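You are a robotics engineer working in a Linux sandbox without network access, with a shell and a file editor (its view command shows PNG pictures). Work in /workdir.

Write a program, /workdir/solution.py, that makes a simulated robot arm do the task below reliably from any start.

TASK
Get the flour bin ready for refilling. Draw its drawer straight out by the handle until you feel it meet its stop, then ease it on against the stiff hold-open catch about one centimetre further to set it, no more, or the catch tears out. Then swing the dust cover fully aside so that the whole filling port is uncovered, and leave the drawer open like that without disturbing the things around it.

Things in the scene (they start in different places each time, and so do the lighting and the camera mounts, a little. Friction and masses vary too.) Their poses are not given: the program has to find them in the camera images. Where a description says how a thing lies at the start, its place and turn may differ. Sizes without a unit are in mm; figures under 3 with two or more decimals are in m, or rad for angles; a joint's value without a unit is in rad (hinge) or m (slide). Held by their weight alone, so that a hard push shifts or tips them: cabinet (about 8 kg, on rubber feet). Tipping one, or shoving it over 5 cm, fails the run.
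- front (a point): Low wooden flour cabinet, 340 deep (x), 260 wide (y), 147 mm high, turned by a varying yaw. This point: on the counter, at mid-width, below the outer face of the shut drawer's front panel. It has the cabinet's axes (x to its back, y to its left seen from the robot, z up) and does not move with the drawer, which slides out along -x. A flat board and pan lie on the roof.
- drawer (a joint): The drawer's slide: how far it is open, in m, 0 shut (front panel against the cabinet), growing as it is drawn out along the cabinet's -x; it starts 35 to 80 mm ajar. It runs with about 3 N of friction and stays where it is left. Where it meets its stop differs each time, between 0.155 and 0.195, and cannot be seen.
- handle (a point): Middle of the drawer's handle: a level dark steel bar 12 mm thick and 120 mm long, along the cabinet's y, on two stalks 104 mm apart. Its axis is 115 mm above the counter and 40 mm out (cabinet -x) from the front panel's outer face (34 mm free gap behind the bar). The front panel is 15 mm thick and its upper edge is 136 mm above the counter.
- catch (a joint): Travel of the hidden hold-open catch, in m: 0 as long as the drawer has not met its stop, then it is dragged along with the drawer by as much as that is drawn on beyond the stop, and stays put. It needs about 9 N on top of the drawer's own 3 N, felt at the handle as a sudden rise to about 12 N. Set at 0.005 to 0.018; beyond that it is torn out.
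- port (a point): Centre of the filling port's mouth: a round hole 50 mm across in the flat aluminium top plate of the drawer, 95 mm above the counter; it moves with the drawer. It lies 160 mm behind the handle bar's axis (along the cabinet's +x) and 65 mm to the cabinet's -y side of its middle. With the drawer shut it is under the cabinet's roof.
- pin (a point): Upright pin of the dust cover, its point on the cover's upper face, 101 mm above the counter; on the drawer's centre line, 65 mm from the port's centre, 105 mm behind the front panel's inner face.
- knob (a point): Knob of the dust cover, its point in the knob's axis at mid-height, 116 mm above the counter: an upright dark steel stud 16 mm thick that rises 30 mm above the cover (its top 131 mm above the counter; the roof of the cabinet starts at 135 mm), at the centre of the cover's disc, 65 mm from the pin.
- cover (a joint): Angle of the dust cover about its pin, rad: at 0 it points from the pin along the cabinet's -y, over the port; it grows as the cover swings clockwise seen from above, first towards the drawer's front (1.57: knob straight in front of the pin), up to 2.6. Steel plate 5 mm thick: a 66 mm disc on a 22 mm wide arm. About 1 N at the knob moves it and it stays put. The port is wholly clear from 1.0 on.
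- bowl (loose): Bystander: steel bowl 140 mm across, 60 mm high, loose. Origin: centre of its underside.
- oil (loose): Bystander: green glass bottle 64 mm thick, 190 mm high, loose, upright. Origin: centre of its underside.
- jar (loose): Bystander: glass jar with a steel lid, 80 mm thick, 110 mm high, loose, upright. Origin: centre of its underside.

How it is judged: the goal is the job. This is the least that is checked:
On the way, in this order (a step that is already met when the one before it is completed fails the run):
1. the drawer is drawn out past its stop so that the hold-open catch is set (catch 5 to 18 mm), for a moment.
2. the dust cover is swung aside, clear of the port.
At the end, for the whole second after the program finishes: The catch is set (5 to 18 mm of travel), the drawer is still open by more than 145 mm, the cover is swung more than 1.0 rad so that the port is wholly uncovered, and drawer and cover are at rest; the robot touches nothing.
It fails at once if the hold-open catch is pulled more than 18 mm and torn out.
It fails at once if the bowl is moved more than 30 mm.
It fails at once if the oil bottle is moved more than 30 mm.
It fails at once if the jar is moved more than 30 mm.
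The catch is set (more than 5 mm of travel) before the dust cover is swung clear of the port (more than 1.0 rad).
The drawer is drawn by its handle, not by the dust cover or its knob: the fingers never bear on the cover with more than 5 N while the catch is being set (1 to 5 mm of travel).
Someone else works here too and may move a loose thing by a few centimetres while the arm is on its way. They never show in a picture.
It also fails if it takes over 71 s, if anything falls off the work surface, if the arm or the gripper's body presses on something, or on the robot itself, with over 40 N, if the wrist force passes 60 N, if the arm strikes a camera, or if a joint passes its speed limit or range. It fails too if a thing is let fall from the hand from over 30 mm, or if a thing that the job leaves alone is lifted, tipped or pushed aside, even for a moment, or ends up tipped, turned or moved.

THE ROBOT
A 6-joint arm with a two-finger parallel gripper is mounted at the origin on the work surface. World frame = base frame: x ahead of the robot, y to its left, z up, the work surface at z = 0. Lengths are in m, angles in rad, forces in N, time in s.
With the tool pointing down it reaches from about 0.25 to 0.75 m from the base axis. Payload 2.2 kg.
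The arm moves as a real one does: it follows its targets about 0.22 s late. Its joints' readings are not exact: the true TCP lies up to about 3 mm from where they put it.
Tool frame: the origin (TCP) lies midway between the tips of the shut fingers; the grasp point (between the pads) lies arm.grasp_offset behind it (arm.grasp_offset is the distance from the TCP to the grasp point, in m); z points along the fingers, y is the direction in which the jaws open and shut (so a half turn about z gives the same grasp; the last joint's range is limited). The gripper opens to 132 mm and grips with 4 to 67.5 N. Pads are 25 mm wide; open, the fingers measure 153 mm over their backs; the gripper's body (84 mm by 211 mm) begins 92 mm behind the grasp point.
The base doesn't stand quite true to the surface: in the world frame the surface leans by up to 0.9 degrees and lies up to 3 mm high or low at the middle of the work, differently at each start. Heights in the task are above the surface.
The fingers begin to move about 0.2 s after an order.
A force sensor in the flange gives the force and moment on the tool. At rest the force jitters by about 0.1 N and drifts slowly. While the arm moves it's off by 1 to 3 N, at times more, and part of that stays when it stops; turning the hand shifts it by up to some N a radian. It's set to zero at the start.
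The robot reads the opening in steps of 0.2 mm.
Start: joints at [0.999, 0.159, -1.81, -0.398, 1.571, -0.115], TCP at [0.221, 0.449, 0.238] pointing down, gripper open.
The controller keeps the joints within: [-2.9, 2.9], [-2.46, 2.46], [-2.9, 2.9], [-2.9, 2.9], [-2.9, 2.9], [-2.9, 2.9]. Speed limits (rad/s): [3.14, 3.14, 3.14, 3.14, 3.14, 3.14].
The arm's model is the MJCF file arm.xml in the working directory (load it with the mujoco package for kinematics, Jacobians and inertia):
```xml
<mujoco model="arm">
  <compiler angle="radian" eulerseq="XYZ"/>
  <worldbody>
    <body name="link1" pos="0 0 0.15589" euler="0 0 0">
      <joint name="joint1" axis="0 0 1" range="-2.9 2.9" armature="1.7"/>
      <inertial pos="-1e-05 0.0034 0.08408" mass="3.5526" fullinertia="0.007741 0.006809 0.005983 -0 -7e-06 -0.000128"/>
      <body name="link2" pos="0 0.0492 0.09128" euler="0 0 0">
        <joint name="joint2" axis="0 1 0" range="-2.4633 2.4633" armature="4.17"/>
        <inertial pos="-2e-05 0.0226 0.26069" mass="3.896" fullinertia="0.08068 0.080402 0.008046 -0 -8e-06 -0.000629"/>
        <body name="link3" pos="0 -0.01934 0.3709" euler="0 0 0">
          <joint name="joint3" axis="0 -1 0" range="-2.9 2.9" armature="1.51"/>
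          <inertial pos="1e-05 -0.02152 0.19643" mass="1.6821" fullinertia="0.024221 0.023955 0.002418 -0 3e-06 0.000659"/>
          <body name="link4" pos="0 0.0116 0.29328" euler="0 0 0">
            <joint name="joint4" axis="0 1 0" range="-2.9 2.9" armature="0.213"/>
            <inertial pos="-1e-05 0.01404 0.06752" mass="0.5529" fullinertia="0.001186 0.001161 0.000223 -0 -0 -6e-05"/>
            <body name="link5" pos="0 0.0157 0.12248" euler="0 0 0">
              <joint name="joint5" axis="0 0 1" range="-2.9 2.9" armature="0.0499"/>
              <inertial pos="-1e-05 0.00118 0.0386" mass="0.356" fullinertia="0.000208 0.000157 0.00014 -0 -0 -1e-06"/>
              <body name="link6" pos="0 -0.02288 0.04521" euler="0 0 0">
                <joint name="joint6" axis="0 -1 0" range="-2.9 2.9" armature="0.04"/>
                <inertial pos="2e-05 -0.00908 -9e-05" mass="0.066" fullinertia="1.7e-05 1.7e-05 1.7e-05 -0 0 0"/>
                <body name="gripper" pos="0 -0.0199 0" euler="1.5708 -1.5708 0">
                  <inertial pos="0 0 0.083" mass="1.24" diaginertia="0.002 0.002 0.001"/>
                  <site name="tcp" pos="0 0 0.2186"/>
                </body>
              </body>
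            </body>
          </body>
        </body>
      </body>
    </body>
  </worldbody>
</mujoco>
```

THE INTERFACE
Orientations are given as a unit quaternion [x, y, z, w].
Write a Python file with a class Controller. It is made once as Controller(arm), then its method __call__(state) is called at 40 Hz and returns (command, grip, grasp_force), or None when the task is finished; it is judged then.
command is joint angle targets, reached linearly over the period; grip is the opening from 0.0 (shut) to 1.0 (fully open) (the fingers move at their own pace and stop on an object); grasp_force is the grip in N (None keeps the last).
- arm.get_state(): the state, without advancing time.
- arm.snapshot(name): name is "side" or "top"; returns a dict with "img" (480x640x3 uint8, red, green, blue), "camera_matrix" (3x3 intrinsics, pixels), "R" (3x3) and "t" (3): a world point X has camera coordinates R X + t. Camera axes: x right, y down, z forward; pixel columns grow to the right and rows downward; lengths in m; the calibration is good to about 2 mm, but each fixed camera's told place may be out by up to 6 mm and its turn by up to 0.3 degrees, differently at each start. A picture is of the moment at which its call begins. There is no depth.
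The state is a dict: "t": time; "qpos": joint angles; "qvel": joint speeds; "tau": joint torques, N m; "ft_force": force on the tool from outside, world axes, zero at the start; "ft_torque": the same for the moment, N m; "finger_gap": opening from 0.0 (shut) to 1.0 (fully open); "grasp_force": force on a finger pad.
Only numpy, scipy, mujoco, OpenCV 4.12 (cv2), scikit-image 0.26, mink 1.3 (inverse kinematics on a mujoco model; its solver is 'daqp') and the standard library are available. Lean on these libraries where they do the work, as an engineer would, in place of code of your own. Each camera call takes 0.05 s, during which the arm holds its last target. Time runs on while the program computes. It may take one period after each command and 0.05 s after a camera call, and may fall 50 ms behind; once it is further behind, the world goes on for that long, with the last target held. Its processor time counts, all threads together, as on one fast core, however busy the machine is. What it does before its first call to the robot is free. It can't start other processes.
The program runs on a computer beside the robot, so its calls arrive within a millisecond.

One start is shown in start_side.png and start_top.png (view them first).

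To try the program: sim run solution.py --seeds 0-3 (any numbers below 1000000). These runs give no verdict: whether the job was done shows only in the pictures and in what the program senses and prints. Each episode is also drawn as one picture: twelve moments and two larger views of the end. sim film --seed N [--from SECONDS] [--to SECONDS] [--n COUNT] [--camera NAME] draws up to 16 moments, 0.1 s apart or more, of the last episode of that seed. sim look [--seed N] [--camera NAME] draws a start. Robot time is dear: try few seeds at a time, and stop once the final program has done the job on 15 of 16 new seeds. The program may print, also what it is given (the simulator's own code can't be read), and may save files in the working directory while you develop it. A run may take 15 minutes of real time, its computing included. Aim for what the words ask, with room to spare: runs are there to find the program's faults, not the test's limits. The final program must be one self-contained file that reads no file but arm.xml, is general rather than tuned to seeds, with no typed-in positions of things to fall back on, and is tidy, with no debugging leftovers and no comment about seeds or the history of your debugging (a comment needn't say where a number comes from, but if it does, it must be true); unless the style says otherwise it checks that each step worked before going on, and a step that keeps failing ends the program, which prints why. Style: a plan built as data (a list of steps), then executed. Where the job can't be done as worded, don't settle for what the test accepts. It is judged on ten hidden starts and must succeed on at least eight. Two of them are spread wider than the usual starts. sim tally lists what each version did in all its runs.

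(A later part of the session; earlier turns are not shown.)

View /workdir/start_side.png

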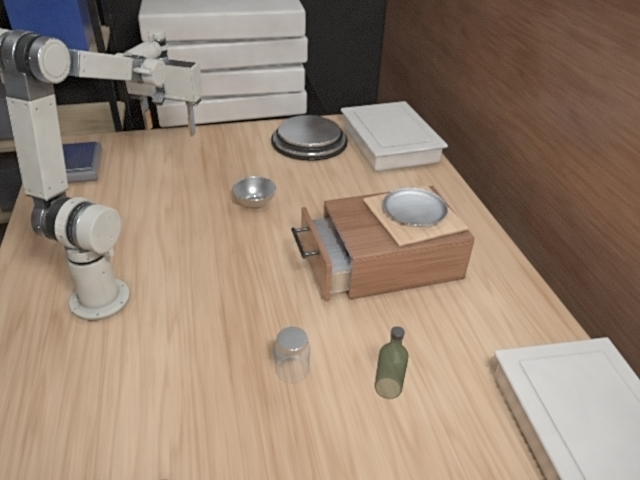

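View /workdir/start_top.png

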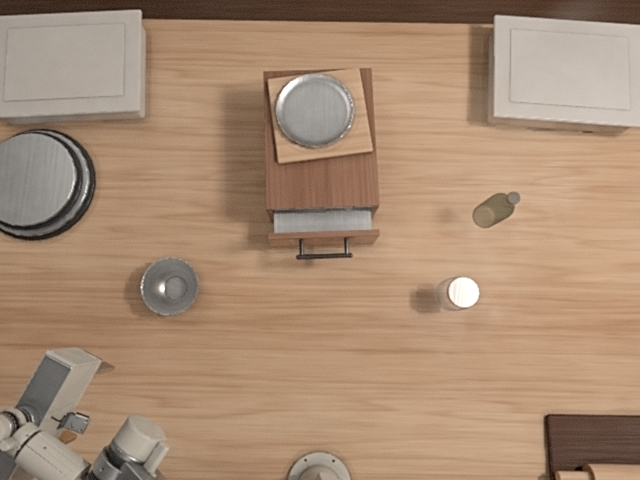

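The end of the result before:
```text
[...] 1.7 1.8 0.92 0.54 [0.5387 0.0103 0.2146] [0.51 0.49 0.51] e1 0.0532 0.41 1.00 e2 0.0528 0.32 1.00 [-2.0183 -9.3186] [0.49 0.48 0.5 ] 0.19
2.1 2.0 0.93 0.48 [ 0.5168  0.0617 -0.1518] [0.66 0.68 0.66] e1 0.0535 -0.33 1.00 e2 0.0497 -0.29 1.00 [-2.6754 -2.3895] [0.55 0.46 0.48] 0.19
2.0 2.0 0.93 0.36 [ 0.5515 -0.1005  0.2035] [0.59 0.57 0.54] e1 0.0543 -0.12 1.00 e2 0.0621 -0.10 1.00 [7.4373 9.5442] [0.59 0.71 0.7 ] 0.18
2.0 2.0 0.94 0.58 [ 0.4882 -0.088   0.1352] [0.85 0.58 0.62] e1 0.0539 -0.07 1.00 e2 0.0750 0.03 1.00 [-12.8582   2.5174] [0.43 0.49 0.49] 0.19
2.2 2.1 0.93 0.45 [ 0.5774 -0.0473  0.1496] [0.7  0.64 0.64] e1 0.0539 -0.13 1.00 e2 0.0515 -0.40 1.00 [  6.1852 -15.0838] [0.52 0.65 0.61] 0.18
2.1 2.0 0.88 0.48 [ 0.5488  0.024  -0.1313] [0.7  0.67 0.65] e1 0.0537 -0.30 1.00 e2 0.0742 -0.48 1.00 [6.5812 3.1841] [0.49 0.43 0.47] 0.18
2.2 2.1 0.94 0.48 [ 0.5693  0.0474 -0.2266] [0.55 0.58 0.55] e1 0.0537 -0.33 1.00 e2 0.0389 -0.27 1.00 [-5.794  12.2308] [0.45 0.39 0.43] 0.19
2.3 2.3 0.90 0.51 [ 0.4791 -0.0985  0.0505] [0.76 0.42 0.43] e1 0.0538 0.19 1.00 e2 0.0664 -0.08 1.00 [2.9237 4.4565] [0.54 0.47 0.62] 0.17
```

```bash
cd /workdir; cat > solution.py <<'E'
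"""Open the flour bin's drawer, set its hold-open catch and swing the dust cover aside.

The job is the list PLAN at the end of this file. Each step is a generator that yields once per
control period and raises StepFailed if its own check fails.

A drawer pose is (x, y, yaw): the middle of the handle bar and the cabinet's heading. Points "on
the drawer" have the cabinet's axes, x and y counted from the handle and z from the counter.
"""
from collections import Counter, deque
from dataclasses import dataclass
from typing import Callable, Optional

import cv2
import mink
import mujoco
import numpy as np
from scipy import ndimage, optimize, stats

# The robot
DT = 0.025
LAG = 0.22
MAX_GAP = 0.132
TIME_LIMIT = 71.0

# The drawer
HANDLE_Z = 0.115
BAR_THICKNESS = 0.012
BAR_HALF_LENGTH = 0.060
STALK_Y = 0.052
PANEL_INNER_X = 0.055
PANEL_TOP = 0.136
ROOF_TOP = 0.147
STOP_RANGE = (0.155, 0.195)
PIN_X = 0.160
COVER_ARM = 0.065
KNOB_THICKNESS = 0.016
KNOB_TOP = 0.131

# How the job is done
TRAVEL_Z = 0.240        # fingertips clear of the bottle, the tallest thing about
HANDLE_TIP_Z = 0.101
KNOB_TIP_Z = 0.112
HANDLE_GAP = 0.035      # puts the rear finger in the middle of the slot behind the bar
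KNOB_GAP = 0.044
KNOB_PLAY = 0.003       # the knob turns and slides freely between the pads during the swing
HANDLE_GRIP = 20.0
KNOB_GRIP = 6.0
CREEP_SPEED = 0.010
CREEP_MARGIN = 0.025    # creeping starts this far before the earliest stop
STOP_RISE = 4.5         # half of the force that the catch adds
CATCH_TRAVEL = 0.010
COVER_GOAL = 1.9
COVER_CLEAR = 1.3       # least angle accepted from the cameras; the port is clear from 1.0
TOUCH_FORCE = 7.0
JAM_FORCE = 28.0


class StepFailed(Exception):
    pass


def require(condition, reason):
    if not condition:
        raise StepFailed(reason)


# ---------------------------------------------------------------- geometry

def frame(yaw):
    c, s = np.cos(yaw), np.sin(yaw)
    return np.array([[c, -s, 0.0], [s, c, 0.0], [0.0, 0.0, 1.0]])


def place(pose, points):
    """World position of points on the drawer."""
    return np.asarray(points) @ frame(pose[2]).T + [pose[0], pose[1], 0.0]


def knob_point(angle, z):
    """The knob's axis on the drawer, with the cover at the given angle."""
    return np.array([PIN_X - COVER_ARM * np.sin(angle), -COVER_ARM * np.cos(angle), z])


def grid(xs, ys, z):
    x, y = np.meshgrid(xs, ys, indexing="ij")
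    return np.stack([x, y, np.full_like(x, z)], -1)


def ease(duration):
    """Minimum-jerk progress from 0 to 1, one value per period."""
    u = np.linspace(0.0, 1.0, max(int(duration / DT), 1) + 1)[1:]
    return u**3 * (10 - 15 * u + 6 * u**2)


def maximise(score, start, scale):
    n = len(scale)
    options = dict(initial_simplex=np.vstack([np.zeros(n), np.eye(n)]), xatol=0.03, fatol=1e-3)
    best = optimize.minimize(lambda u: -score(start + u * scale), np.zeros(n),
                             method="Nelder-Mead", options=options)
    return start + best.x * scale


# ---------------------------------------------------------------- vision

class View:
    """One picture, as layers that can be sampled at world points."""

    def __init__(self, shot):
        self.K, self.R, self.t = (np.asarray(shot[k], float) for k in ("camera_matrix", "R", "t"))
        self.eye = -self.R.T @ self.t
        rgb = shot["img"].astype(np.float32) + 4.0
        self.light = np.log(rgb.mean(2))
        # Wood is warm and metal grey, in shadow too; dark steel is low in both light and warmth.
        self.warmth = rgb[..., 0] - rgb[..., 2]
        self.woodness = 0.6 * (np.log(rgb[..., 0]) + np.log(np.maximum(self.warmth, 0.0) + 15.0))

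    def sample(self, layer, points):
        p = (points @ self.R.T + self.t) @ self.K.T
        rows, cols = p[..., 1] / p[..., 2], p[..., 0] / p[..., 2]
        return ndimage.map_coordinates(layer, [rows, cols], order=1, mode="nearest")

    def rod_contrast(self, layer, axis_points, radius):
        """How much lower the layer is along a rod than on both of its flanks."""
        across = np.cross(axis_points[-1] - axis_points[0], axis_points[0] - self.eye)
        across *= radius / np.linalg.norm(across)
        offsets = np.array([-2.0, -1.5, 1.5, 2.0, -0.5, 0.0, 0.5])[:, None, None] * across
        values = self.sample(layer, axis_points + offsets)
        return values[:4].mean() - values[4:].mean()


BAR = np.linspace([0.0, -0.056, HANDLE_Z], [0.0, 0.056, HANDLE_Z], 24)
STALKS = [np.linspace([0.012, y, HANDLE_Z], [0.034, y, HANDLE_Z], 8) for y in (-STALK_Y, STALK_Y)]


def handle_contrast(view, pose):
    parts = [view.rod_contrast(view.woodness, place(pose, rod), BAR_THICKNESS / 2)
             for rod in [BAR, *STALKS]]
    return np.average(parts, weights=[2, 1, 1])


def handle_candidates(top):
    """Poses at which the handle's U shape matches a plan view of the reachable area, best first."""
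    cell, half = 0.003, 28
    xs, ys = np.arange(0.15, 0.90, cell), np.arange(-0.50, 0.50, cell)
    plan = top.sample(top.woodness, grid(xs, ys, HANDLE_Z))
    thin_dark = np.minimum(cv2.morphologyEx(plan, cv2.MORPH_BLACKHAT, np.ones((9, 9), np.uint8)), 0.8)
    span = np.arange(-half, half + 1) * cell
    found = []
    for yaw in np.radians(np.arange(-48, 49, 4)):
        x, y, _ = np.moveaxis(grid(span, span, 0.0) @ frame(yaw), -1, 0)
        bar = (abs(x) < BAR_THICKNESS / 2) & (abs(y) < BAR_HALF_LENGTH)
        stalks = (x > 0) & (x < 0.040) & (abs(abs(y) - STALK_Y) < 0.005)
        shape = cv2.GaussianBlur((bar | stalks).astype(np.float32), (0, 0), 1.0)
        _, score, _, (j, i) = cv2.minMaxLoc(cv2.matchTemplate(thin_dark, shape, cv2.TM_CCOEFF_NORMED))
        found.append((score, xs[i + half], ys[j + half], yaw))
    return [np.array(pose) for score, *pose in sorted(found, reverse=True) if score > 0.5]


def cross_edge(top, pose, x_range, z, sign):
    """First edge across the drawer at which warmth rises (sign 1) or falls (sign -1).

    Returns its x on the drawer and the yaw it implies, or None if no straight edge is there.
    """
    xs, ys = np.arange(*x_range, 0.0005), np.linspace(-0.09, 0.09, 37)
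    warmth = top.sample(top.warmth, place(pose, grid(xs, ys, z)))
    slope = sign * ndimage.gaussian_filter(warmth, (4, 1), order=(1, 0))
    profile = np.median(slope, axis=1)
    first = np.argmax(profile > 0.5 * profile.max())
    window = slice(max(first - 8, 0), first + 20)
    at = xs[window][slope[window].argmax(0)]
    tilt, offset = stats.siegelslopes(at, ys)
    on_line = abs(at - offset - tilt * ys) < 0.0015
    if profile.max() < 0.5 or on_line.mean() < 0.6:
        return None
    tilt, offset = np.polyfit(ys[on_line], at[on_line], 1)
    return offset, pose[2] - np.arctan(tilt)


def drawer_from_top(top):
    """The drawer's pose and opening. A handle counts only with the grey top plate behind it."""
    for guess in handle_candidates(top)[:6]:
        pose = maximise(lambda p: handle_contrast(top, p), guess, np.array([0.002, 0.002, 0.02]))
        panel = cross_edge(top, pose, (PANEL_INNER_X - 0.015, PANEL_INNER_X + 0.020), PANEL_TOP, -1)
        roof = cross_edge(top, pose, (PANEL_INNER_X + 0.010, PANEL_INNER_X + 0.250), ROOF_TOP, 1)
        if panel and roof and abs(panel[0] - PANEL_INNER_X) < 0.007 and abs(panel[1] - roof[1]) < 0.03:
            return np.array([*pose[:2], (panel[1] + roof[1]) / 2]), roof[0] - PANEL_INNER_X
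    raise StepFailed("no drawer handle in the top picture")


def drawer_from_side(side, near):
    """The drawer's pose according to the side camera, or None if that cannot see the handle."""
    def score(xy):
        return handle_contrast(side, [*xy, near[2]])

    span = np.arange(-0.024, 0.025, 0.004)
    guess = max(grid(span, span, 0.0).reshape(-1, 3)[:, :2] + near[:2], key=score)
    xy = maximise(score, guess, np.array([0.002, 0.002]))
    return np.array([*xy, near[2]]) if score(xy) > 0.25 else None


def fuse(sightings):
    """Pose that best fits each camera's line of sight to the handle and the handle's known height."""
    height_error, aim_error = 0.003, 0.0035
    normal = np.diag([0.0, 0.0, height_error**-2])
    moment = normal @ [0.0, 0.0, HANDLE_Z]
    for view, pose in sightings:
        point = np.array([*pose[:2], HANDLE_Z])
        ray = point - view.eye
        weight = (np.eye(3) - np.outer(ray, ray) / (ray @ ray)) / (aim_error**2 * (ray @ ray))
        normal = normal + weight
        moment = moment + weight @ point
    return np.array([*np.linalg.solve(normal, moment)[:2], sightings[0][1][2]])


def cover_angle(sightings):
    """The cover's angle, from where on its circle the dark knob stands out most."""
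    def contrast(angle):
        rod = np.linspace(knob_point(angle, 0.110), knob_point(angle, KNOB_TOP), 6)
        return np.mean([view.rod_contrast(view.light, place(pose, rod), KNOB_THICKNESS / 2)
                        for view, pose in sightings])

    angle = max(np.arange(-0.1, 2.7, 0.02), key=contrast)
    require(contrast(angle) > 0.15, "the cover's knob is not to be seen")
    return angle


# ---------------------------------------------------------------- the arm

class Robot:
    """Keeps the tool pointing down at a target point, with the jaws' line at a target heading."""

    def __init__(self, arm):
        self.arm = arm
        model = mujoco.MjModel.from_xml_path("arm.xml")
        self.sensed = mink.Configuration(model)
        self.command = mink.Configuration(model)
        self.task = mink.FrameTask("tcp", "site", position_cost=1.0, orientation_cost=0.3)
        self.limits = [mink.ConfigurationLimit(model, min_distance_from_limits=0.05),
                       mink.VelocityLimit(model, {model.joint(i).name: 2.2 for i in range(model.njnt)})]
        self.forces = deque(maxlen=12)
        self.gap_target, self.grip_force = MAX_GAP, HANDLE_GRIP

        self.sense(arm.get_state())
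        self.command.update(self.sensed.q)
        jaws = self.sensed.data.site("tcp").xmat.reshape(3, 3)[:, 1]
        self.target, self.heading = self.tcp.copy(), np.arctan2(jaws[1], jaws[0])
        self.home = (self.target.copy(), self.heading)

    def sense(self, state):
        self.sensed.update(np.asarray(state["qpos"], float))
        self.tcp = self.sensed.data.site("tcp").xpos.copy()
        self.time = state["t"]
        self.gap = state["finger_gap"] * MAX_GAP
        self.pad_force = state["grasp_force"]
        self.forces.append(np.asarray(state["ft_force"], float))

    def force(self, periods=3):
        return np.mean(list(self.forces)[-periods:], axis=0)

    def order(self):
        c, s = np.cos(self.heading), np.sin(self.heading)
        rotation = mink.SO3.from_matrix(np.array([[-s, c, 0.0], [c, s, 0.0], [0.0, 0.0, -1.0]]))
        self.task.set_target(mink.SE3.from_rotation_and_translation(rotation, self.target))
        velocity = mink.solve_ik(self.command, [self.task], DT, "daqp", 1e-6, limits=self.limits)
        self.command.integrate_inplace(velocity, DT)
        return self.command.q, self.gap_target / MAX_GAP, self.grip_force

    def wait(self, duration):
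        for _ in range(round(duration / DT)):
            yield

    def move(self, point, heading=None, speed=0.25):
        """Straight move at the given mean speed."""
        start, start_heading = self.target.copy(), self.heading
        turn = 0.0 if heading is None else heading - start_heading
        for u in ease(max(np.linalg.norm(point - start) / speed, abs(turn) / 0.9, 0.5)):
            self.target = start + u * (point - start)
            self.heading = start_heading + u * turn
            yield

    def rise(self):
        yield from self.move(np.array([*self.target[:2], TRAVEL_Z]), speed=0.13)

    def hover(self, point, heading):
        """Go to the point from above, then take out what is left of the tracking error."""
        yield from self.move(np.array([*point[:2], TRAVEL_Z]), heading)
        yield from self.move(point, speed=0.10)
        yield from self.wait(0.5)
        require(np.linalg.norm(point - self.tcp) < 0.010, "the arm cannot reach the place")
        self.target = self.target + (point - self.tcp)
        yield from self.wait(0.3)

    def lower(self, z, speed=0.016):
        """Feel the way down to z. If something is met, back off and return its height."""
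        rest, start = self.force(12), self.target.copy()
        drop = self.tcp[2] - z
        for t in np.arange(0.0, drop / speed + 2 * LAG, DT):
            self.target = start - [0.0, 0.0, min(speed * t, drop)]
            yield
            if np.linalg.norm(self.force(2) - rest) > TOUCH_FORCE:
                met = self.tcp[2]
                self.target = self.tcp + [0.0, 0.0, 0.002]
                yield from self.move(start, speed=0.05)
                return met
        return None

    def fingers(self, gap, force=None):
        """Order an opening and wait until the fingers stand still."""
        self.gap_target, self.grip_force = gap, force or self.grip_force
        yield from self.wait(0.35)
        recent = deque(maxlen=8)
        for _ in range(round(2.5 / DT)):
            recent.append(self.gap)
            if len(recent) == recent.maxlen and np.ptp(recent) < 0.0003:
                return
            yield


# ---------------------------------------------------------------- the steps

class Job:
    """The steps of the job, and what they hand on to each other."""

    def __init__(self, robot):
        self.robot = robot
        self.pose = None        # the drawer's pose, in the arm's own coordinates once it is held
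        self.opening = None
        self.cover = None
        self.unloaded = None    # force reading with the hand touching nothing
        self.running = None     # pull that keeps the drawer moving freely

    @property
    def outward(self):
        return -frame(self.pose[2])[:, 0]

    def drawn(self):
        """How far the hand is out from the drawer's last recorded pose."""
        return (self.robot.tcp - place(self.pose, np.zeros(3))) @ self.outward

    def pull(self):
        return (self.unloaded - self.robot.force()) @ self.outward

    def look(self):
        """Each camera's view with the drawer's pose as it sees it, and the drawer's opening."""
        top, side = (View(self.robot.arm.snapshot(name)) for name in ("top", "side"))
        pose, opening = drawer_from_top(top)
        side_pose = drawer_from_side(side, pose)
        return [(top, pose)] + ([] if side_pose is None else [(side, side_pose)]), opening

    def slide(self, distance):
        """One period of moving the held drawer, giving way to forces across its slide."""
        robot = self.robot
        load = robot.force() - self.unloaded
        require(np.linalg.norm(load) < JAM_FORCE, "the drawer is jammed")
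        require(abs(robot.gap - BAR_THICKNESS) < 0.004, "the handle slipped out of the fingers")
        across = load - (load @ self.outward) * self.outward
        give = 0.0004 * (across - np.clip(across, -2.5, 2.5))
        robot.target = robot.target + distance * self.outward + give * DT
        yield

    def find_drawer(self):
        yield
        sightings, self.opening = self.look()
        self.pose = fuse(sightings)
        require(self.opening < STOP_RANGE[0] - CREEP_MARGIN, "the drawer is not merely ajar")
        return f"handle at {self.pose[:2].round(3)}, yaw {self.pose[2]:.3f}, {self.opening * 1e3:.0f} mm ajar"

    def take_handle(self):
        robot = self.robot
        robot.gap_target = HANDLE_GAP
        yield from robot.hover(place(self.pose, [0.0, 0.0, PANEL_TOP + 0.012]), self.pose[2])
        met = yield from robot.lower(HANDLE_TIP_Z)
        if met is not None:
            on_panel = met > (PANEL_TOP + HANDLE_Z + BAR_THICKNESS / 2) / 2
            self.pose[:2] += (0.009 if on_panel else -0.009) * self.outward[:2]
            raise StepFailed(f"a finger met the {'front panel' if on_panel else 'bar'}")
        self.unloaded = robot.force(8)
        yield from robot.fingers(0.0, HANDLE_GRIP)
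        require(abs(robot.gap - BAR_THICKNESS) < 0.003, f"the fingers shut to {robot.gap * 1e3:.1f} mm")
        self.pose[:2] = robot.tcp[:2]
        return f"holding {robot.gap * 1e3:.1f} mm"

    def draw_to_stop(self):
        brisk = STOP_RANGE[0] - CREEP_MARGIN - self.opening
        for step in np.diff(ease(max(brisk / 0.035, 1.0)), prepend=0.0):
            yield from self.slide(step * brisk)
        # The stop shows as a rise over the pull of a moment ago, whatever the sensor's offset.
        pulls = deque(maxlen=48)
        while len(pulls) < 24 or pulls[-1] - np.median(pulls) < STOP_RISE:
            require(self.opening + self.drawn() < STOP_RANGE[1] + 0.015, "no stop was felt")
            yield from self.slide(CREEP_SPEED * DT)
            pulls.append(self.pull())
        self.running = np.median(pulls)
        self.record_drawer()
        return f"stop felt at {self.opening * 1e3:.0f} mm, running force {self.running:.1f} N"

    def record_drawer(self):
        self.opening += self.drawn()
        self.pose[:2] = self.robot.tcp[:2]

    def set_catch(self):
        pulls = []
        # The speed falls with the distance left, so the late arm does not overshoot.
        while (left := CATCH_TRAVEL - self.drawn()) > 0.0003:
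            require(len(pulls) * DT < 6.0, "the catch does not give")
            yield from self.slide(np.clip(1.2 * left, 0.001, 0.006) * DT)
            pulls.append(self.pull())
        yield from self.robot.wait(0.4)
        travel, extra = self.drawn(), np.median(pulls) - self.running
        require(extra > STOP_RISE, f"the catch resisted with only {extra:.1f} N")
        require(abs(travel - CATCH_TRAVEL) < 0.003, f"the catch was drawn {travel * 1e3:.1f} mm")
        self.record_drawer()
        return f"drawn {travel * 1e3:.1f} mm further against {extra:.1f} N more"

    def release_handle(self):
        yield from self.robot.fingers(HANDLE_GAP)
        require(self.robot.gap > HANDLE_GAP - 0.004, "the fingers did not open")
        yield from self.robot.rise()
        return "clear"

    def survey(self):
        """Stand aside and read the drawer's opening and the cover's angle from the cameras."""
        yield from self.robot.move(*self.robot.home, speed=0.28)
        yield from self.robot.wait(0.3)
        sightings, opening = self.look()
        require(opening > STOP_RANGE[0], f"the drawer is only {opening * 1e3:.0f} mm open")
        self.cover = cover_angle(sightings)
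        return f"drawer {opening * 1e3:.0f} mm open, cover at {self.cover:.2f} rad"

    def take_knob(self):
        """Set the jaws around the knob, their line along its path."""
        robot = self.robot
        robot.gap_target = KNOB_GAP
        above = place(self.pose, knob_point(self.cover, PANEL_TOP + 0.008))
        yield from robot.hover(above, self.pose[2] - self.cover)
        met = yield from robot.lower(KNOB_TIP_Z)
        require(met is None, "a finger met something on the way down")
        self.unloaded = robot.force(8)
        yield from robot.fingers(0.0, KNOB_GRIP)
        held = robot.gap
        require(abs(held - KNOB_THICKNESS) < 0.005, f"the fingers shut to {held * 1e3:.1f} mm")
        yield from robot.fingers(KNOB_THICKNESS + KNOB_PLAY, HANDLE_GRIP)
        return f"holding {held * 1e3:.1f} mm"

    def swing_cover(self):
        robot, start = self.robot, self.cover
        trim = robot.target - place(self.pose, knob_point(start, KNOB_TIP_Z))
        peak = 0.0
        for u in ease(max((COVER_GOAL - start) / 0.5, 1.0)):
            self.cover = start + u * (COVER_GOAL - start)
            robot.target = place(self.pose, knob_point(self.cover, KNOB_TIP_Z)) + trim
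            robot.heading = self.pose[2] - self.cover
            yield
            peak = max(peak, np.linalg.norm(robot.force() - self.unloaded))
            require(peak < 2 * TOUCH_FORCE, "the cover is blocked")
        yield from robot.wait(0.4)
        return f"at most {peak:.1f} N"

    def release_knob(self):
        yield from self.robot.fingers(HANDLE_GAP)
        require(self.robot.gap > HANDLE_GAP - 0.004, "the fingers did not open")
        yield from self.robot.rise()
        return "clear"

    def check_port(self):
        seen = yield from self.survey()
        require(self.cover > COVER_CLEAR, f"the port is not clear: {seen}")
        return seen

    def back_off(self):
        """After a failed step: let go of anything held and lift the hand clear."""
        robot = self.robot
        if robot.tcp[2] < TRAVEL_Z - 0.02:
            robot.target = robot.tcp.copy()
            yield from robot.fingers(max(robot.gap_target, HANDLE_GAP))
            yield from robot.rise()
        yield from robot.wait(0.3)


@dataclass(frozen=True)
class Step:
    name: str
    action: Callable
    tries: int = 1
    retry_from: Optional[str] = None    # the step to go back to after a failure; itself if None


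# The pull is never repeated: with the catch's travel unknown, a second one could tear it out.
PLAN = [
    Step("find the drawer", Job.find_drawer, tries=3),
    Step("take the handle", Job.take_handle, tries=4),
    Step("draw to the stop", Job.draw_to_stop),
    Step("set the catch", Job.set_catch),
    Step("release the handle", Job.release_handle),
    Step("find the knob", Job.survey, tries=3),
    Step("take the knob", Job.take_knob, tries=3, retry_from="find the knob"),
    Step("swing the cover", Job.swing_cover, tries=2, retry_from="find the knob"),
    Step("release the knob", Job.release_knob),
    Step("check the port", Job.check_port, tries=2, retry_from="find the knob"),
]


def execute(plan, job):
    names, failures, index = [step.name for step in plan], Counter(), 0
    while index < len(plan):
        step = plan[index]
        try:
            outcome = yield from step.action(job)
            print(f"{job.robot.time:5.1f} s  {step.name}: {outcome}")
            index += 1
        except StepFailed as reason:
            print(f"{job.robot.time:5.1f} s  {step.name} FAILED: {reason}")
            yield from job.back_off()
            failures[step.name] += 1
            if failures[step.name] >= step.tries:
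                print(f"Giving up: could not {step.name} ({reason}).")
                return
            index = names.index(step.retry_from or step.name)
    print("Done: the catch is set and the port is uncovered.")


class Controller:
    def __init__(self, arm):
        self.robot = Robot(arm)
        self.run = execute(PLAN, Job(self.robot))

    def __call__(self, state):
        self.robot.sense(state)
        if self.robot.time > TIME_LIMIT - 1.5:
            print("Giving up: out of time.")
            return None
        try:
            next(self.run)
        except StopIteration:
            return None
        return self.robot.order()
E
cat > devtail.py <<'E'

import pickle
_C=Controller
class _Arm:
    def __init__(s,a): s.a=a; s.shots=[]
    def get_state(s): return s.a.get_state()
    def snapshot(s,n):
        d=s.a.snapshot(n); s.shots.append(d); return d
class Controller(_C):
    def __init__(s,arm):
        s.w=_Arm(arm); super().__init__(s.w); s.log=[]
    def __call__(s,st):
        r=super().__call__(st); R=s.robot
        s.log.append([st['t'],*R.tcp,*R.target,*st['ft_force'],R.gap,st['grasp_force'],R.heading])
        if r is None:
            k=int(abs(s.w.shots[0]['t'][0])*1e7); print('log',k)
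            pickle.dump(dict(log=np.array(s.log),shots=s.w.shots),open('data/r_%d.pkl'%k,'wb'))
        return r
E
cat solution.py devtail.py > dev.py; time sim run dev.py --seeds 0-1
```

```text
seed 0: ran (49.69 s, 0.22 s of it while the program computed)
  peaks (forces smoothed over 0.04 s; joint_speed as a share of its limit): {'wrist_N': 16.21, 'joint_speed': 0.54}
  printed:
      0.0 s  find the drawer: handle at [0.487 0.061], yaw -0.091, 75 mm ajar
      7.6 s  take the handle: holding 11.5 mm
     15.4 s  draw to the stop: stop felt at 190 mm, running force 3.5 N
     18.6 s  set the catch: drawn 9.9 mm further against 9.1 N more
     20.2 s  release the handle: clear
     22.0 s  find the knob: drawer 197 mm open, cover at 0.12 rad
     29.5 s  take the knob: holding 15.8 mm
     32.3 s  swing the cover FAILED: the cover is blocked
     36.0 s  find the knob: drawer 197 mm open, cover at 1.60 rad
     43.2 s  take the knob: holding 15.8 mm
     44.6 s  swing the cover: at most 3.9 N
     46.2 s  release the knob: clear
     48.2 s  check the port: drawer 197 mm open, cover at 1.88 rad
    Done: the catch is set and the port is uncovered.
    log 137667
seed 1: ran (38.17 s, 0.14 s of it while the program computed)
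  peaks (forces smoothed over 0.04 s; joint_speed as a share of its limit): {'wrist_N': 16.26, 'joint_speed': 0.58}
  printed:
      0.0 s  find the drawer: handle at [ 0.581 -0.051], yaw 0.144, 52 mm ajar
      8.2 s  take the handle: holding 11.5 mm
     14.1 s  draw to the stop: stop felt at 164 mm, running force 3.7 N
     16.9 s  set the catch: drawn 9.9 mm further against 8.7 N more
     18.6 s  release the handle: clear
     20.9 s  find the knob: drawer 174 mm open, cover at 0.22 rad
     29.0 s  take the knob: holding 15.8 mm
     32.7 s  swing the cover: at most 10.4 N
     34.3 s  release the knob: clear
     36.7 s  check the port: drawer 174 mm open, cover at 1.98 rad
    Done: the catch is set and the port is uncovered.
    log 348431
seed 0 drawn, picture: /workdir/pics/film_14_0.png
seed 1 drawn, picture: /workdir/pics/film_14_1.png
2 run

real	1m2.232s
user	0m0.072s
sys	0m0.027s
```

```bash
cd /workdir; cat > pl.py <<'E'
import pickle,sys,numpy as np,cv2
try:
    import matplotlib; matplotlib.use('Agg'); import matplotlib.pyplot as plt
except ImportError: plt=None
def panel(t,Y,name,w=1600,h=230):
    im=np.full((h,w,3),255,np.uint8); lo,hi=Y.min(),Y.max()
    X=lambda t_:(60+(t_-t[0])/(t[-1]-t[0])*(w-70)); Z=lambda y:h-15-(y-lo)/(hi-lo+1e-9)*(h-30)
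    for s in range(int(t[0])+1,int(t[-1])+1):
        cv2.line(im,(int(X(s)),0),(int(X(s)),h),(230,)*3); cv2.putText(im,str(s),(int(X(s)),h-2),0,.35,(0,0,0))
    for y in np.linspace(lo,hi,6):
        cv2.line(im,(60,int(Z(y))),(w,int(Z(y))),(230,)*3); cv2.putText(im,'%.1f'%y,(2,int(Z(y))),0,.4,(0,0,0))
    for k,c in zip(range(Y.shape[1]),[(0,0,255),(0,150,0),(255,0,0)]):
        cv2.polylines(im,[np.c_[X(t),Z(Y[:,k])].astype(np.int32)],False,c)
    cv2.putText(im,name,(70,12),0,.5,(0,0,0)); return im
P=[]
for k in sys.argv[1:]:
    L=pickle.load(open(f'data/r_{k}.pkl','rb'))['log']; L=L[(L[:,0]>4)&(L[:,0]<36)]
    P+=[panel(L[:,0],L[:,7:10],'F'),panel(L[:,0],np.clip((L[:,4:7]-L[:,1:4])*1e3,-8,8),'target-tcp'),panel(L[:,0],np.c_[np.minimum(L[:,10]*1e3,45),L[:,11]],'gap, pad')]
cv2.imwrite('pics/p.png',np.vstack(P))
E
python3 pl.py 137667 348431
```

View /workdir/pics/p.png

View /workdir/pics/film_14_0.png

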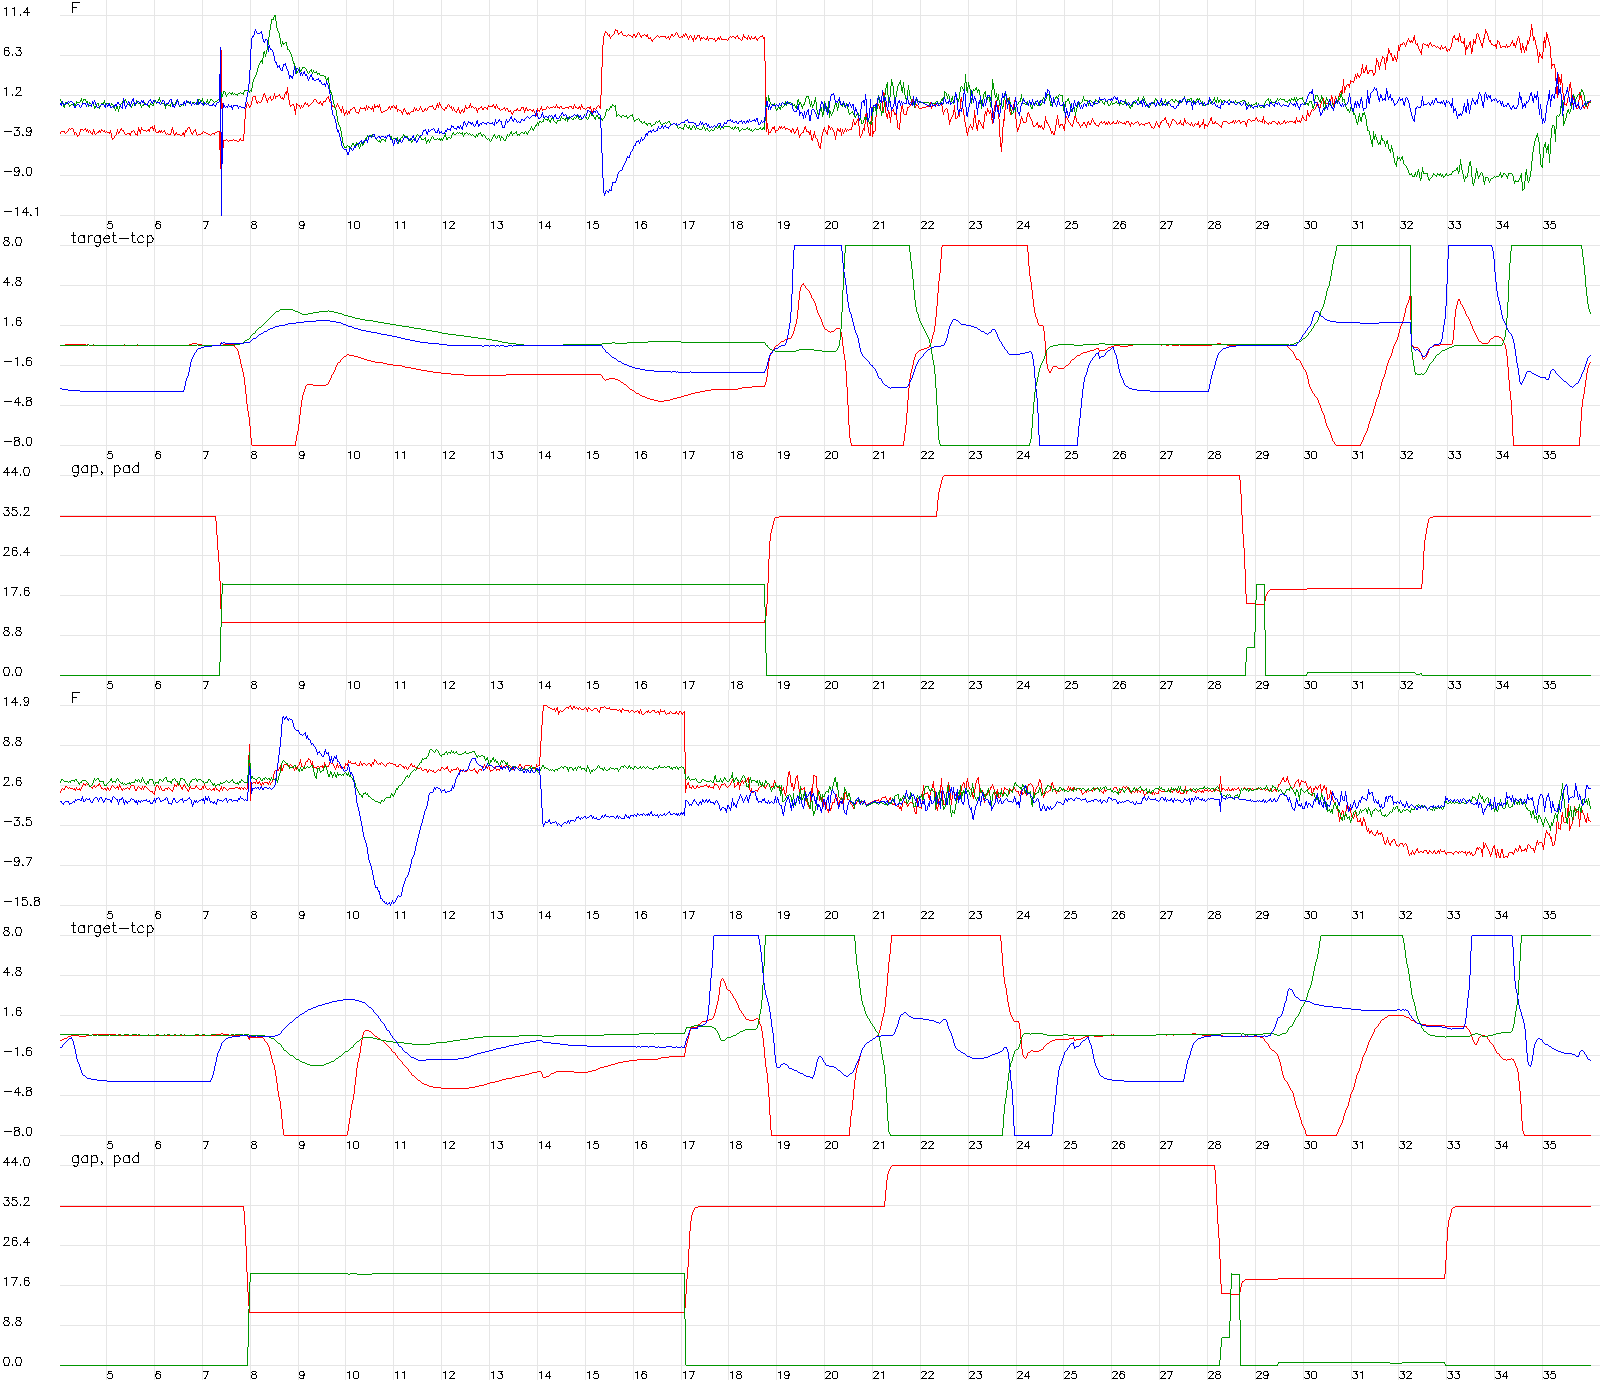

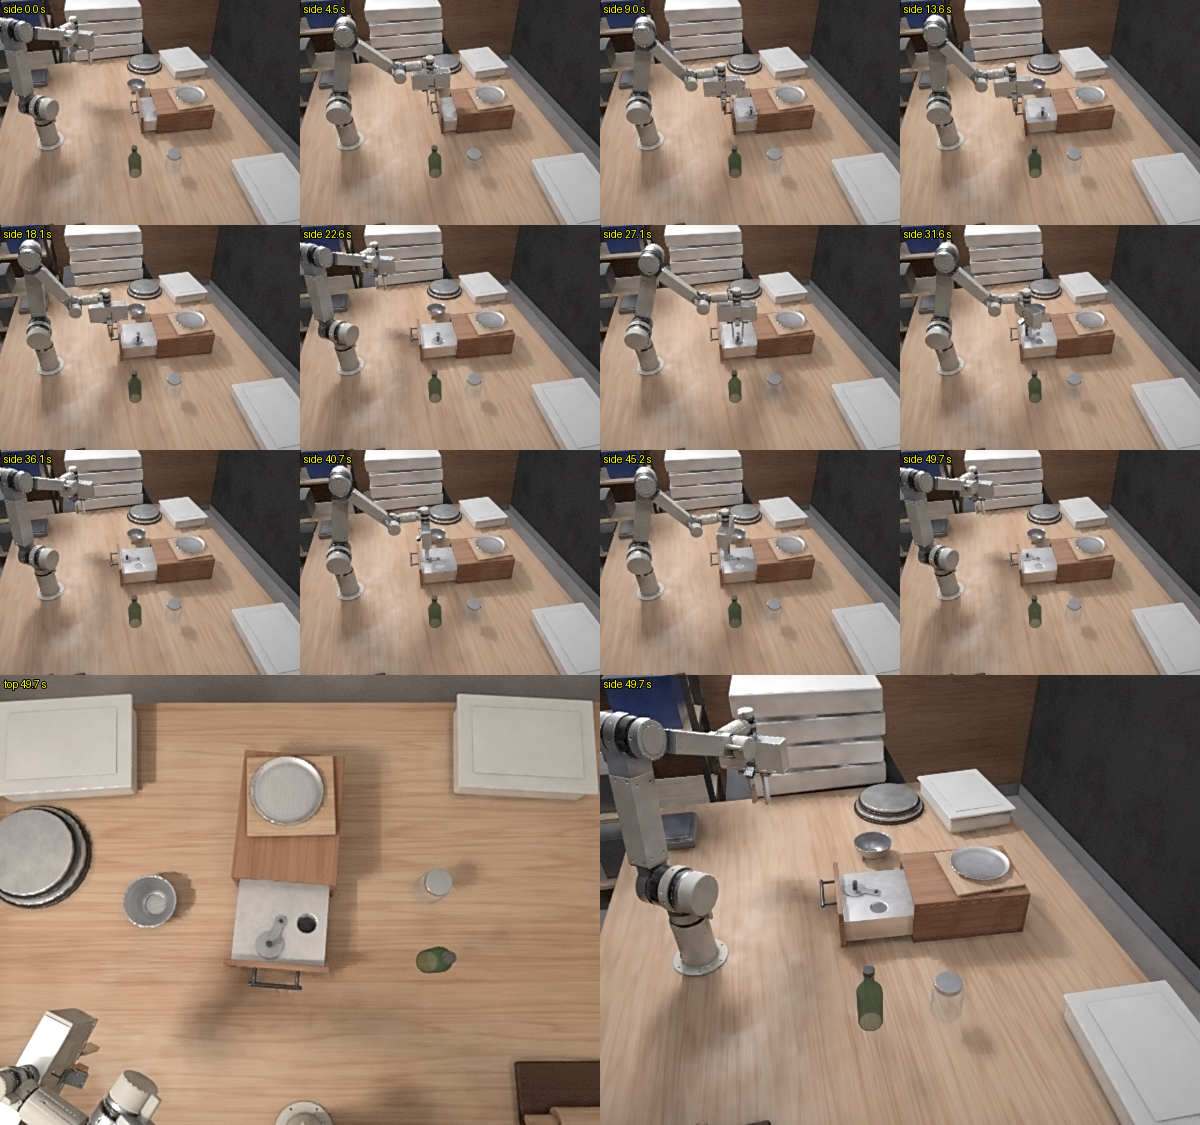

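```bash
cd /workdir; python3 - <<'E'
s=open('solution.py').read()
def rep(a,b):
    global s
    assert s.count(a)==1,a
    s=s.replace(a,b)
rep('''KNOB_PLAY = 0.003       # the knob turns and slides freely between the pads during the swing
HANDLE_GRIP = 20.0
''','''PLAY = 0.002            # bar and knob are held loosely, so that small errors of the path cannot bind
HANDLE_GRIP = 20.0
''')
rep('''        """Go to the point from above, then take out what is left of the tracking error."""''','''        """Go to the point from above and settle there."""''')
rep('''< 0.010, "the arm cannot reach the place")
        self.target = self.target + (point - self.tcp)
        yield from self.wait(0.3)
''','''< 0.003, "the arm cannot reach the place")
''')
rep('''        self.gap_target, self.grip_force = gap, force or self.grip_force
        yield from self.wait(0.35)
''','''        self.grip_force = force or self.grip_force
        start = self.gap
        for u in np.linspace(0.0, 1.0, int(abs(gap - start) / (FINGER_SPEED * DT)) + 2)[1:]:
            self.gap_target = start + u * (gap - start)
            yield
        yield from self.wait(0.25)
''')
rep('''CREEP_SPEED =''','''FINGER_SPEED = 0.05
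CREEP_SPEED =''')
rep('''                return
            yield

''','''                return
            yield

    def enclose(self, thickness, force):
        """Pinch to check that a thing of this thickness is between the pads, then slacken."""
        yield from self.fingers(thickness / 2, force)
        held = self.gap
        require(abs(held - thickness) < 0.003, f"the fingers shut to {held * 1e3:.1f} mm")
        yield from self.fingers(thickness + PLAY)
        return f"holding {held * 1e3:.1f} mm"

''')
rep('''        yield from robot.fingers(0.0, HANDLE_GRIP)
        require(abs(robot.gap - BAR_THICKNESS) < 0.003, f"the fingers shut to {robot.gap * 1e3:.1f} mm")
        self.pose[:2] = robot.tcp[:2]
        return f"holding {robot.gap * 1e3:.1f} mm"
''','''        held = yield from robot.enclose(BAR_THICKNESS, HANDLE_GRIP)
        self.pose[:2] = robot.tcp[:2]
        return held
''')
rep('''        self.unloaded = robot.force(8)
        yield from robot.fingers(0.0, KNOB_GRIP)
        held = robot.gap
        require(abs(held - KNOB_THICKNESS) < 0.005, f"the fingers shut to {held * 1e3:.1f} mm")
        yield from robot.fingers(KNOB_THICKNESS + KNOB_PLAY, HANDLE_GRIP)
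        return f"holding {held * 1e3:.1f} mm"
''','''        return (yield from robot.enclose(KNOB_THICKNESS, KNOB_GRIP))
''')
rep('''        """One period of moving the held drawer, giving way to forces across its slide."""
        robot = self.robot
        load = robot.force() - self.unloaded
        require(np.linalg.norm(load) < JAM_FORCE, "the drawer is jammed")
        require(abs(robot.gap - BAR_THICKNESS) < 0.004, "the handle slipped out of the fingers")
        across = load - (load @ self.outward) * self.outward
        give = 0.0004 * (across - np.clip(across, -2.5, 2.5))
        robot.target = robot.target + distance * self.outward + give * DT
''','''        """One period of drawing the drawer out."""
        robot = self.robot
        require(np.linalg.norm(robot.force() - self.unloaded) < JAM_FORCE, "the drawer is jammed")
        robot.target = robot.target + distance * self.outward
''')
rep('''        trim = robot.target - place(self.pose, knob_point(start, KNOB_TIP_Z))
''','')
rep("KNOB_TIP_Z)) + trim","KNOB_TIP_Z))")
rep('''            peak = max(peak, np.linalg.norm(robot.force() - self.unloaded))
            require(peak < 2 * TOUCH_FORCE, "the cover is blocked")
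''','''            # Turning the hand shifts the wrist's reading, so only a sudden change in it counts.
            jolt = np.linalg.norm(robot.force() - robot.force(12))
            peak = max(peak, robot.pad_force)
            require(peak < 0.7 * KNOB_GRIP and jolt < TOUCH_FORCE, "the cover is blocked")
''')
rep('return f"at most {peak:.1f} N"','return f"at most {peak:.1f} N on the pads"')
rep('''    def release_handle(self):
        yield from self.robot.fingers(HANDLE_GAP)
        require(self.robot.gap > HANDLE_GAP - 0.004, "the fingers did not open")
        yield from self.robot.rise()
        return "clear"
''','''    def let_go(self):
        """Take the load off the arm, so that it does not spring on, then open and lift the hand."""
        robot = self.robot
        yield from robot.move(robot.tcp)
        yield from robot.fingers(HANDLE_GAP)
        require(robot.gap > HANDLE_GAP - 0.004, "the fingers did not open")
        yield from robot.rise()
        return "clear"
''')
rep('''    def release_knob(self):
        yield from self.robot.fingers(HANDLE_GAP)
        require(self.robot.gap > HANDLE_GAP - 0.004, "the fingers did not open")
        yield from self.robot.rise()
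        return "clear"

''','')
s=s.replace('Job.release_handle','Job.let_go').replace('Job.release_knob','Job.let_go')
open('solution.py','w').write(s)
E
cat > probe.py <<'E'

def _probe(self):
    R=self.robot
    yield from R.move(R.tcp); yield from R.wait(.3)
    yield from R.move(R.tcp-0.014*self.outward,speed=.015); yield from R.wait(.3)
    pulls=deque(maxlen=48)
    while len(pulls)<24 or pulls[-1]-np.median(pulls)<STOP_RISE:
        yield from self.slide(CREEP_SPEED*DT); pulls.append(self.pull())
    d=self.drawn(); R.target=R.tcp.copy(); yield from R.wait(.5); self.record_drawer()
    return 'stop again at %.1f mm from where the pull ended'%(d*1e3)
PLAN.insert(4,Step('probe',_probe))
E
cat solution.py probe.py devtail.py > dev.py; sim run dev.py --seeds 2-3;  python3 pl.py 8929 231998
```

View /workdir/pics/p.png

```text
seed 2: ran (45.65 s, 0.1 s of it while the program computed)
  peaks (forces smoothed over 0.04 s; joint_speed as a share of its limit): {'wrist_N': 17.19, 'joint_speed': 0.62}
  printed:
      0.0 s  find the drawer: handle at [ 0.48  -0.098], yaw 0.053, 66 mm ajar
      8.9 s  take the handle: holding 11.5 mm
     16.6 s  draw to the stop: stop felt at 186 mm, running force 3.7 N
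     19.2 s  set the catch: drawn 9.9 mm further against 9.1 N more
     22.4 s  probe: stop again at -11.2 mm from where the pull ended
     24.8 s  release the handle: clear
     27.1 s  find the knob: drawer 178 mm open, cover at 0.06 rad
     35.5 s  take the knob: holding 15.6 mm
     39.6 s  swing the cover: at most 0.6 N on the pads
     41.9 s  release the knob: clear
     44.2 s  check the port: drawer 178 mm open, cover at 1.88 rad
    Done: the catch is set and the port is uncovered.
    log 8929
seed 3: ran (42.28 s, 0.07 s of it while the program computed)
  peaks (forces smoothed over 0.04 s; joint_speed as a share of its limit): {'wrist_N': 17.43, 'joint_speed': 0.62}
  printed:
      0.0 s  find the drawer: handle at [0.539 0.009], yaw 0.220, 53 mm ajar
      8.6 s  take the handle: holding 11.5 mm
     14.1 s  draw to the stop: stop felt at 160 mm, running force 3.5 N
     16.7 s  set the catch: drawn 9.9 mm further against 9.3 N more
     19.8 s  probe: stop again at -11.0 mm from where the pull ended
     22.3 s  release the handle: clear
     24.4 s  find the knob: drawer 157 mm open, cover at 0.16 rad
     32.5 s  take the knob: holding 15.6 mm
     36.4 s  swing the cover: at most 0.7 N on the pads
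     38.6 s  release the knob: clear
     40.8 s  check the port: drawer 157 mm open, cover at 1.84 rad
    Done: the catch is set and the port is uncovered.
    log 231998
seed 2 drawn, picture: /workdir/pics/film_16_2.png
seed 3 drawn, picture: /workdir/pics/film_16_3.png
2 run
```

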